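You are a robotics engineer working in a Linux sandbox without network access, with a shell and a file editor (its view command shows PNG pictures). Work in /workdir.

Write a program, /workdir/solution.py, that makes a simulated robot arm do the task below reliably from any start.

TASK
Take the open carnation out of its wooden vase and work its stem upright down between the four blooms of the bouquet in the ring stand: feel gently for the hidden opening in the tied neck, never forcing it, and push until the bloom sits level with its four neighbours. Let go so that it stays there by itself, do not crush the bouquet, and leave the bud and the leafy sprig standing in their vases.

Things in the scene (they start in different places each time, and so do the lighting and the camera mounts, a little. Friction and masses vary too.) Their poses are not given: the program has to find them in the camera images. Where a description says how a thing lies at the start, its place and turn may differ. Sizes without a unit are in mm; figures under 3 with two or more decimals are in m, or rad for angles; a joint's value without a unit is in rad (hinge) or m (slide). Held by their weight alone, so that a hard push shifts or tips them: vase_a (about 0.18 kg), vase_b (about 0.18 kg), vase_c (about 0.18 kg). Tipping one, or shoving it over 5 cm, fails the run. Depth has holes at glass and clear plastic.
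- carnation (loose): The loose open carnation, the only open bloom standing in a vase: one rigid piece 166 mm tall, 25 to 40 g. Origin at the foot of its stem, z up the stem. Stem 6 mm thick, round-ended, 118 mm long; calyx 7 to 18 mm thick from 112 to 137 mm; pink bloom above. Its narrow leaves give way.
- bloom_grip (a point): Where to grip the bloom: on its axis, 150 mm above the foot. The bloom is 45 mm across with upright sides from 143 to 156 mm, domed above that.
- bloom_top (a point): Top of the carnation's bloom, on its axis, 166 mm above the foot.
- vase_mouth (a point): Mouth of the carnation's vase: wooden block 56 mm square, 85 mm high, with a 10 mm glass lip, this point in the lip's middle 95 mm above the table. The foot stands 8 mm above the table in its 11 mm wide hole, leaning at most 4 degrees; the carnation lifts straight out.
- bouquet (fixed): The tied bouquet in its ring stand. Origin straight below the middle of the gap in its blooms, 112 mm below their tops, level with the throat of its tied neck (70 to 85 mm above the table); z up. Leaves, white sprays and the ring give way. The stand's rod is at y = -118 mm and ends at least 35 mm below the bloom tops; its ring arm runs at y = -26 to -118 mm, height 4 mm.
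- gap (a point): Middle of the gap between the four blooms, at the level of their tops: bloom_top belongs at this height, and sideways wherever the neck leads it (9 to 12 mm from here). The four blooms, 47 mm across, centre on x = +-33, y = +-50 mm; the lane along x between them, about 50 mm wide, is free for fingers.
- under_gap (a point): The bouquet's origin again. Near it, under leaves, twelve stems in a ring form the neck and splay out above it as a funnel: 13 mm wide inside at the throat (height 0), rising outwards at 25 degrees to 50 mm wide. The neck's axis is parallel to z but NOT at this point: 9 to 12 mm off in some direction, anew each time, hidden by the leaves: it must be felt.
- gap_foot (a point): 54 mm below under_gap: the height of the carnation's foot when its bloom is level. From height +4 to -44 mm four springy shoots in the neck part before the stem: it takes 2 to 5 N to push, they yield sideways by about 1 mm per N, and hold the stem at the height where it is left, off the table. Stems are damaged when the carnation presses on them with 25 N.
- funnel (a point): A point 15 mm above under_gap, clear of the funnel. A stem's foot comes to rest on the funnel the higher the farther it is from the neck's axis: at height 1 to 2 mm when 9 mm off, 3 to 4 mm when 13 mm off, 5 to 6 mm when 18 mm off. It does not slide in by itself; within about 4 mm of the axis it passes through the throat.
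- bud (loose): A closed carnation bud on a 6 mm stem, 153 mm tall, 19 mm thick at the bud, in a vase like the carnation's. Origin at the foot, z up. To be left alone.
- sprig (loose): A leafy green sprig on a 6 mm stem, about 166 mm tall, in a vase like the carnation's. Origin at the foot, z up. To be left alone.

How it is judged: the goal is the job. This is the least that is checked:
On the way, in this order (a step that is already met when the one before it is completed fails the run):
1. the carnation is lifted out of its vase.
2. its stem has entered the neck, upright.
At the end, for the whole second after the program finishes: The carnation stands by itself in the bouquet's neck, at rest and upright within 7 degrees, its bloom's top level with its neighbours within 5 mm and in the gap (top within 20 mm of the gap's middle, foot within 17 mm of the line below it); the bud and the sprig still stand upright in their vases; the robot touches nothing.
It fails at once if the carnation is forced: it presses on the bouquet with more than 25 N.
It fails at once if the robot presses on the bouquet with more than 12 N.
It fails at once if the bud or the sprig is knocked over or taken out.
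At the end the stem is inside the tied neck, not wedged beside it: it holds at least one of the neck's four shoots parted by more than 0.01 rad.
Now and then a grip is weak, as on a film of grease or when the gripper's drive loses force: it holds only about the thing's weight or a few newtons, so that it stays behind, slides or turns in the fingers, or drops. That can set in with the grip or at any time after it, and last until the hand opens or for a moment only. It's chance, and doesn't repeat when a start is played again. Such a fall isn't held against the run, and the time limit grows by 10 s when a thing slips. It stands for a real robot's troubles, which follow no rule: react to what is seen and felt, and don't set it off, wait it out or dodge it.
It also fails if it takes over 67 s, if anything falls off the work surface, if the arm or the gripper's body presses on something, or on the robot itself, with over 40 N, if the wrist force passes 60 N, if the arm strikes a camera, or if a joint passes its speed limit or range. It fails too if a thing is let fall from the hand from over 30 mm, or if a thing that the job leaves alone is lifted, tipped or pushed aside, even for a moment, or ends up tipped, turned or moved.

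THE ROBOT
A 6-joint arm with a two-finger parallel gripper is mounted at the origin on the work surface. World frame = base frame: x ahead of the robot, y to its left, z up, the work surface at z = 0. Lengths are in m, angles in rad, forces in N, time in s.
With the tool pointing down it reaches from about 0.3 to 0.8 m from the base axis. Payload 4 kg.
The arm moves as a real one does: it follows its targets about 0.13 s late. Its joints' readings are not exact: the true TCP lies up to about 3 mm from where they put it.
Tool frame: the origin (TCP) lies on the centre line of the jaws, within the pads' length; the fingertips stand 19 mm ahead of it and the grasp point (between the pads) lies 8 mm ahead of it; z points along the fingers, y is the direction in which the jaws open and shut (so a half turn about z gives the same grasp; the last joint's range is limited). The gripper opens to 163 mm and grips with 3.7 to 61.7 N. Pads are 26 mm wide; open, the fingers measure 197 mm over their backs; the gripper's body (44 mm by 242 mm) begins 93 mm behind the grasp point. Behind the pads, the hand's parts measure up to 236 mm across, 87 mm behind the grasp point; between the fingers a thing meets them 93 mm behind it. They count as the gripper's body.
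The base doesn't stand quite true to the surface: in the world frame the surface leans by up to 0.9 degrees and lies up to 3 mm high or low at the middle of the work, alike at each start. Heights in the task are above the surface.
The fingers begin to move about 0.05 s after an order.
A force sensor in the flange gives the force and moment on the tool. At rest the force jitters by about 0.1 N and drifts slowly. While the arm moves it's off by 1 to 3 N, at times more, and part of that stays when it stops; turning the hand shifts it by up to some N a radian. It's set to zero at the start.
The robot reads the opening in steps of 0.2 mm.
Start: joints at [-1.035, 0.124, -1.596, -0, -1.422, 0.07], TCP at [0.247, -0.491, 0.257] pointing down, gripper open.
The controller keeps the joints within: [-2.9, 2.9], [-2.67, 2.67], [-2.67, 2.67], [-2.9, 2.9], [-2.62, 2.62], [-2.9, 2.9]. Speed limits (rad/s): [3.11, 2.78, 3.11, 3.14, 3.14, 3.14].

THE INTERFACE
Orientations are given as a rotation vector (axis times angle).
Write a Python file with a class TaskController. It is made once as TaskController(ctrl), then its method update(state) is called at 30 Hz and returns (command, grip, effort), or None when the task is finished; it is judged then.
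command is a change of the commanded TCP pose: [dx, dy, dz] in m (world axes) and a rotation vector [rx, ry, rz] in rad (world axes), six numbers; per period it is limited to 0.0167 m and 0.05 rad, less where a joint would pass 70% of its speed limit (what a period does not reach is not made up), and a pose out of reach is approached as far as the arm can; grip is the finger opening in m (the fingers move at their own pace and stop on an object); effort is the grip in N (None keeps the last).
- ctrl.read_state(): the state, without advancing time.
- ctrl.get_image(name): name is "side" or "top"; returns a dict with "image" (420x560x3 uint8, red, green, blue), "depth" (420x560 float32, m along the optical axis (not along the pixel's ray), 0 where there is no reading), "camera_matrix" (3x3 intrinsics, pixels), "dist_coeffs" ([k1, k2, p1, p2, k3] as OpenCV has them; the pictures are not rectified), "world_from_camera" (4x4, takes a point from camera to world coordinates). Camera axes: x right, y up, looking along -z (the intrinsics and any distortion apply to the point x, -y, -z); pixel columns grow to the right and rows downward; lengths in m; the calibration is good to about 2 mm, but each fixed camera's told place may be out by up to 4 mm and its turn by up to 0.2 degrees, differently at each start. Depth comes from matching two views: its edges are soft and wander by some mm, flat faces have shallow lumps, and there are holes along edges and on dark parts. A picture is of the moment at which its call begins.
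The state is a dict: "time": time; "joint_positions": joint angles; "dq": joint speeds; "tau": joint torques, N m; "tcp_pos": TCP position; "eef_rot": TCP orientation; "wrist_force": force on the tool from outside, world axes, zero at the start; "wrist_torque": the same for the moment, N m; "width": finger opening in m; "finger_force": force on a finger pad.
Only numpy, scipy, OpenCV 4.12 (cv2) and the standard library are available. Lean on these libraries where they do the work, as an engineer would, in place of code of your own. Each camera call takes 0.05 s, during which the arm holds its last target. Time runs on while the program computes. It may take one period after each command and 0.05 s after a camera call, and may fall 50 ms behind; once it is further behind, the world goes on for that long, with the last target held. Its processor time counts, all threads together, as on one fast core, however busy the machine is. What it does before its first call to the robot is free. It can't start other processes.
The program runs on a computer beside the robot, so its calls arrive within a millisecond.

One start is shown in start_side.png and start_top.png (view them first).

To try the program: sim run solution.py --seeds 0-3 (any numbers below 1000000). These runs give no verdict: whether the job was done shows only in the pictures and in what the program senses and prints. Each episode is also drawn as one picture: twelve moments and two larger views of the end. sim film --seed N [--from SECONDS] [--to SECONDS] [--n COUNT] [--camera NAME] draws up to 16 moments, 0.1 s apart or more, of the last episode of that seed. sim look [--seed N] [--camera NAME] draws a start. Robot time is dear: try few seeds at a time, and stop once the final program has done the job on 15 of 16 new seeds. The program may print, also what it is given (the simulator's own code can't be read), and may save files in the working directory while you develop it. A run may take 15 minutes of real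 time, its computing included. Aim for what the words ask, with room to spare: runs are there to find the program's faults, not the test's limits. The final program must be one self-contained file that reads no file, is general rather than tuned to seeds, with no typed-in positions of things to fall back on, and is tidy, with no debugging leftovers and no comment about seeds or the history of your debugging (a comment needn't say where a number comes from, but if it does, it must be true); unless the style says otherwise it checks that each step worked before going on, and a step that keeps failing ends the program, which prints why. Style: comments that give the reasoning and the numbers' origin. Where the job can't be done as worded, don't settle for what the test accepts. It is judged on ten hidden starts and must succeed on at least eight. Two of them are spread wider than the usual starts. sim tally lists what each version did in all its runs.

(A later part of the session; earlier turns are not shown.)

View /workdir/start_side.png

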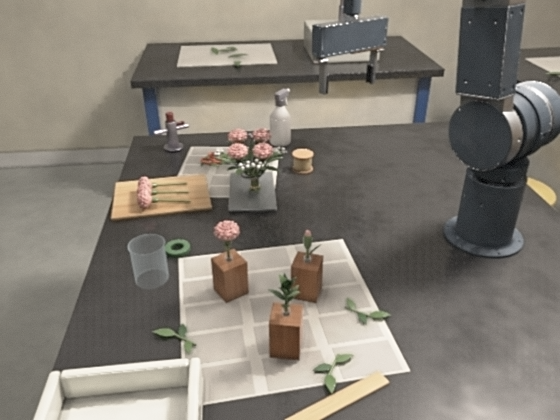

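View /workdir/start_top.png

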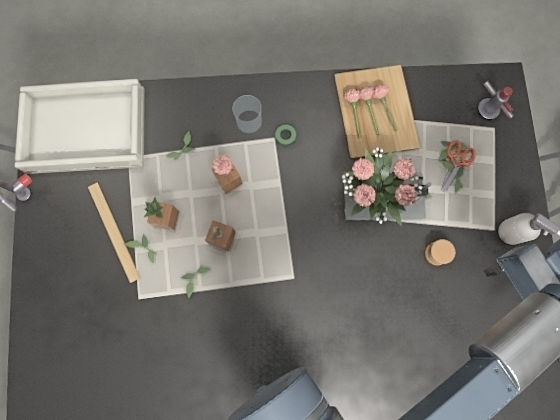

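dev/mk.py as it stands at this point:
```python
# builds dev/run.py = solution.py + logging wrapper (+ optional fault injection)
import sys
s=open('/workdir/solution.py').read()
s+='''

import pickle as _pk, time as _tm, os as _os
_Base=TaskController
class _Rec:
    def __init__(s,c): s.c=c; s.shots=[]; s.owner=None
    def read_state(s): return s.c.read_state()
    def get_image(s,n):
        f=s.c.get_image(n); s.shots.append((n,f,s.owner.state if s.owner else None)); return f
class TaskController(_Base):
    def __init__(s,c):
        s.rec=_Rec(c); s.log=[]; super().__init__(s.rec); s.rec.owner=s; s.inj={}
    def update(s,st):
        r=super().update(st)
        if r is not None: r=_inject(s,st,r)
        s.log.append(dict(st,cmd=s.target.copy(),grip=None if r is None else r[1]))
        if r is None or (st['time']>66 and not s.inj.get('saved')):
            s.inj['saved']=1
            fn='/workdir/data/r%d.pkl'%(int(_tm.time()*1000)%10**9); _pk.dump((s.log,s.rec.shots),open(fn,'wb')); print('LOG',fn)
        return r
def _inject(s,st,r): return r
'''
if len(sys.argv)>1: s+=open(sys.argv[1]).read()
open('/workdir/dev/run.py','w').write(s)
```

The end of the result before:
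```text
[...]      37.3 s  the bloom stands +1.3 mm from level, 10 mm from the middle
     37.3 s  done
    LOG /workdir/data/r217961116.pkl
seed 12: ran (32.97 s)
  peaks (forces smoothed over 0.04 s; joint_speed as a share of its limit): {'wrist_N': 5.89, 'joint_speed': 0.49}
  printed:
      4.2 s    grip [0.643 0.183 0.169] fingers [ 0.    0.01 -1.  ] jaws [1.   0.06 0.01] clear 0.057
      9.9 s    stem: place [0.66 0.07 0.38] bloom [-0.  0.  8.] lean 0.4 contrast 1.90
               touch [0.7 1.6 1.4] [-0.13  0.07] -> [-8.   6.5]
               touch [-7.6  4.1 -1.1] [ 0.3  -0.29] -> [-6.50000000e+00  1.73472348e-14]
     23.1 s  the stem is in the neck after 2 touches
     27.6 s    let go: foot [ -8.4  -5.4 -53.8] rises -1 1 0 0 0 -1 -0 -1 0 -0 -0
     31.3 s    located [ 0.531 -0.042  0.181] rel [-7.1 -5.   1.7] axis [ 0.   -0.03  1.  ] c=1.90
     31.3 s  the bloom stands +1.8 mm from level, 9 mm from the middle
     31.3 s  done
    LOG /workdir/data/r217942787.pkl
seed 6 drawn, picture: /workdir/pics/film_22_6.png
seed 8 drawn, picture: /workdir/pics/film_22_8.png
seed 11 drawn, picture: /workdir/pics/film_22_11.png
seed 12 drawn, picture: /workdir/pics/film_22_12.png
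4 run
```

```bash
cd /workdir; python3 - <<'E'
import pickle
log,_=pickle.load(open('data/r217961116.pkl','rb'))
p=None
for l in log:
    k=(round(l['finger_force'],1),round(l['width']*1e3,1),l['grip'])
    if k!=p and 5<l['time']<7.3: print('%.2f'%l['time'],k,l['tcp_pos'].round(3))
    p=k
E
cat > dev/inj.py <<'E'
def _inject(s,st,r):
    c,g,e=r; J=s.inj; t=st['time']
    if s.holding and 't' not in J and s.scene is not None:
        h=s.scene.height(s.tcp); db=np.linalg.norm(flat(s.tcp-s.scene.middle)); dv=np.linalg.norm(flat(s.tcp-s.scene.bloom))
        if {'table':dv>.12 and h>.35,'vase':h>.30,'bouquet':db<.02 and h<.36,'funnel':db<.02 and s.foot[2]<.012,'weak':db<.02 and s.foot[2]<.015,'neck':db<.02 and s.foot[2]<-.014}[MODE]:
            J['t']=t; print('INJECT',MODE,round(t,2),s.tcp.round(3))
    if 't' in J and not J.get('over'):
        if MODE=='weak':
            e=3.7
            if g>.05: J['over']=1
        elif t-J['t']<.25: g=.05
    return c,g,e
E
mk(){ (cat dev/dbg.py; echo "MODE='$1'"; cat dev/inj.py) > /tmp/i.py; python3 dev/mk.py /tmp/i.py; }; declare -f mk > dev/fn.sh; mk table; sim run dev/run.py --seeds 13-14
```

```text
5.37 (0.0, 70.1, 0.02) [0.58  0.109 0.17 ]
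5.43 (0.0, 69.1, 0.02) [0.58  0.109 0.17 ]
5.47 (0.0, 65.8, 0.02) [0.58  0.109 0.17 ]
5.50 (0.0, 60.7, 0.02) [0.58  0.109 0.17 ]
5.53 (0.0, 54.8, 0.02) [0.58  0.109 0.17 ]
5.57 (0.3, 48.6, 0.02) [0.58  0.109 0.17 ]
5.60 (8.0, 44.6, 0.02) [0.58  0.109 0.17 ]
5.77 (40.0, 44.1, 0.02) [0.58  0.109 0.17 ]
5.80 (40.0, 43.9, 0.02) [0.58  0.109 0.17 ]
5.87 (17.6, 44.1, 0.02) [0.58  0.109 0.17 ]
5.90 (14.3, 44.4, 0.02) [0.58  0.109 0.17 ]
5.93 (13.6, 44.4, 0.02) [0.58  0.109 0.17 ]
5.97 (13.4, 44.4, 0.02) [0.58  0.109 0.17 ]
6.98 (13.4, 44.4, 0.06) [0.579 0.108 0.173]
7.05 (0.0, 45.1, 0.06) [0.579 0.108 0.173]
7.08 (0.0, 48.6, 0.06) [0.579 0.108 0.173]
7.12 (0.0, 53.6, 0.06) [0.579 0.108 0.173]
7.15 (0.0, 56.9, 0.06) [0.579 0.108 0.173]
7.18 (0.0, 58.3, 0.06) [0.579 0.108 0.173]
7.22 (0.0, 59.2, 0.06) [0.579 0.108 0.173]
7.25 (0.0, 59.7, 0.06) [0.579 0.108 0.173]
seed 13: ran (13.87 s, 0.07 s of it while the program computed)
  peaks (forces smoothed over 0.04 s; joint_speed as a share of its limit): {'wrist_N': 1.61, 'joint_speed': 0.4}
  printed:
      4.0 s    grip [0.483 0.182 0.171] fingers [ 0.01  0.01 -1.  ] jaws [ 0.99 -0.13  0.  ] clear 0.050
    INJECT table 9.18 [0.395 0.097 0.38 ]
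      9.6 s  the bloom is no longer between the fingers
      9.6 s    let go: foot [-121.4  197.   137.5] rises -0
     12.2 s  the carnation has fallen
     12.2 s    located [0.29  0.01  0.027] rel [-206.6  128.  -151.6] axis [-0.76 -0.63  0.14] c=2.12
     12.2 s  giving up: there is no room to grip the carnation
    LOG /workdir/data/r218037708.pkl
seed 14: ran (13.07 s, 0.1 s of it while the program computed)
  peaks (forces smoothed over 0.04 s; joint_speed as a share of its limit): {'wrist_N': 1.67, 'joint_speed': 0.35}
  printed:
      4.0 s    grip [0.481 0.233 0.171] fingers [ 0.    0.01 -1.  ] jaws [ 0.99 -0.15  0.  ] clear 0.064
    INJECT table 8.58 [0.438 0.12  0.381]
      9.0 s  the bloom is no longer between the fingers
      9.0 s    let go: foot [-178.3  219.1  137.4] rises -3
     11.3 s  the carnation has fallen
     11.3 s    located [ 0.343 -0.041  0.028] rel [-238.3  152.7 -151.7] axis [-0.46 -0.68 -0.56] c=1.22
     11.3 s  giving up: there is no room to grip the carnation
    LOG /workdir/data/r218030042.pkl
seed 13 drawn, picture: /workdir/pics/film_24_13.png
seed 14 drawn, picture: /workdir/pics/film_24_14.png
2 run
```

View /workdir/pics/film_24_13.png

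View /workdir/pics/film_24_14.png

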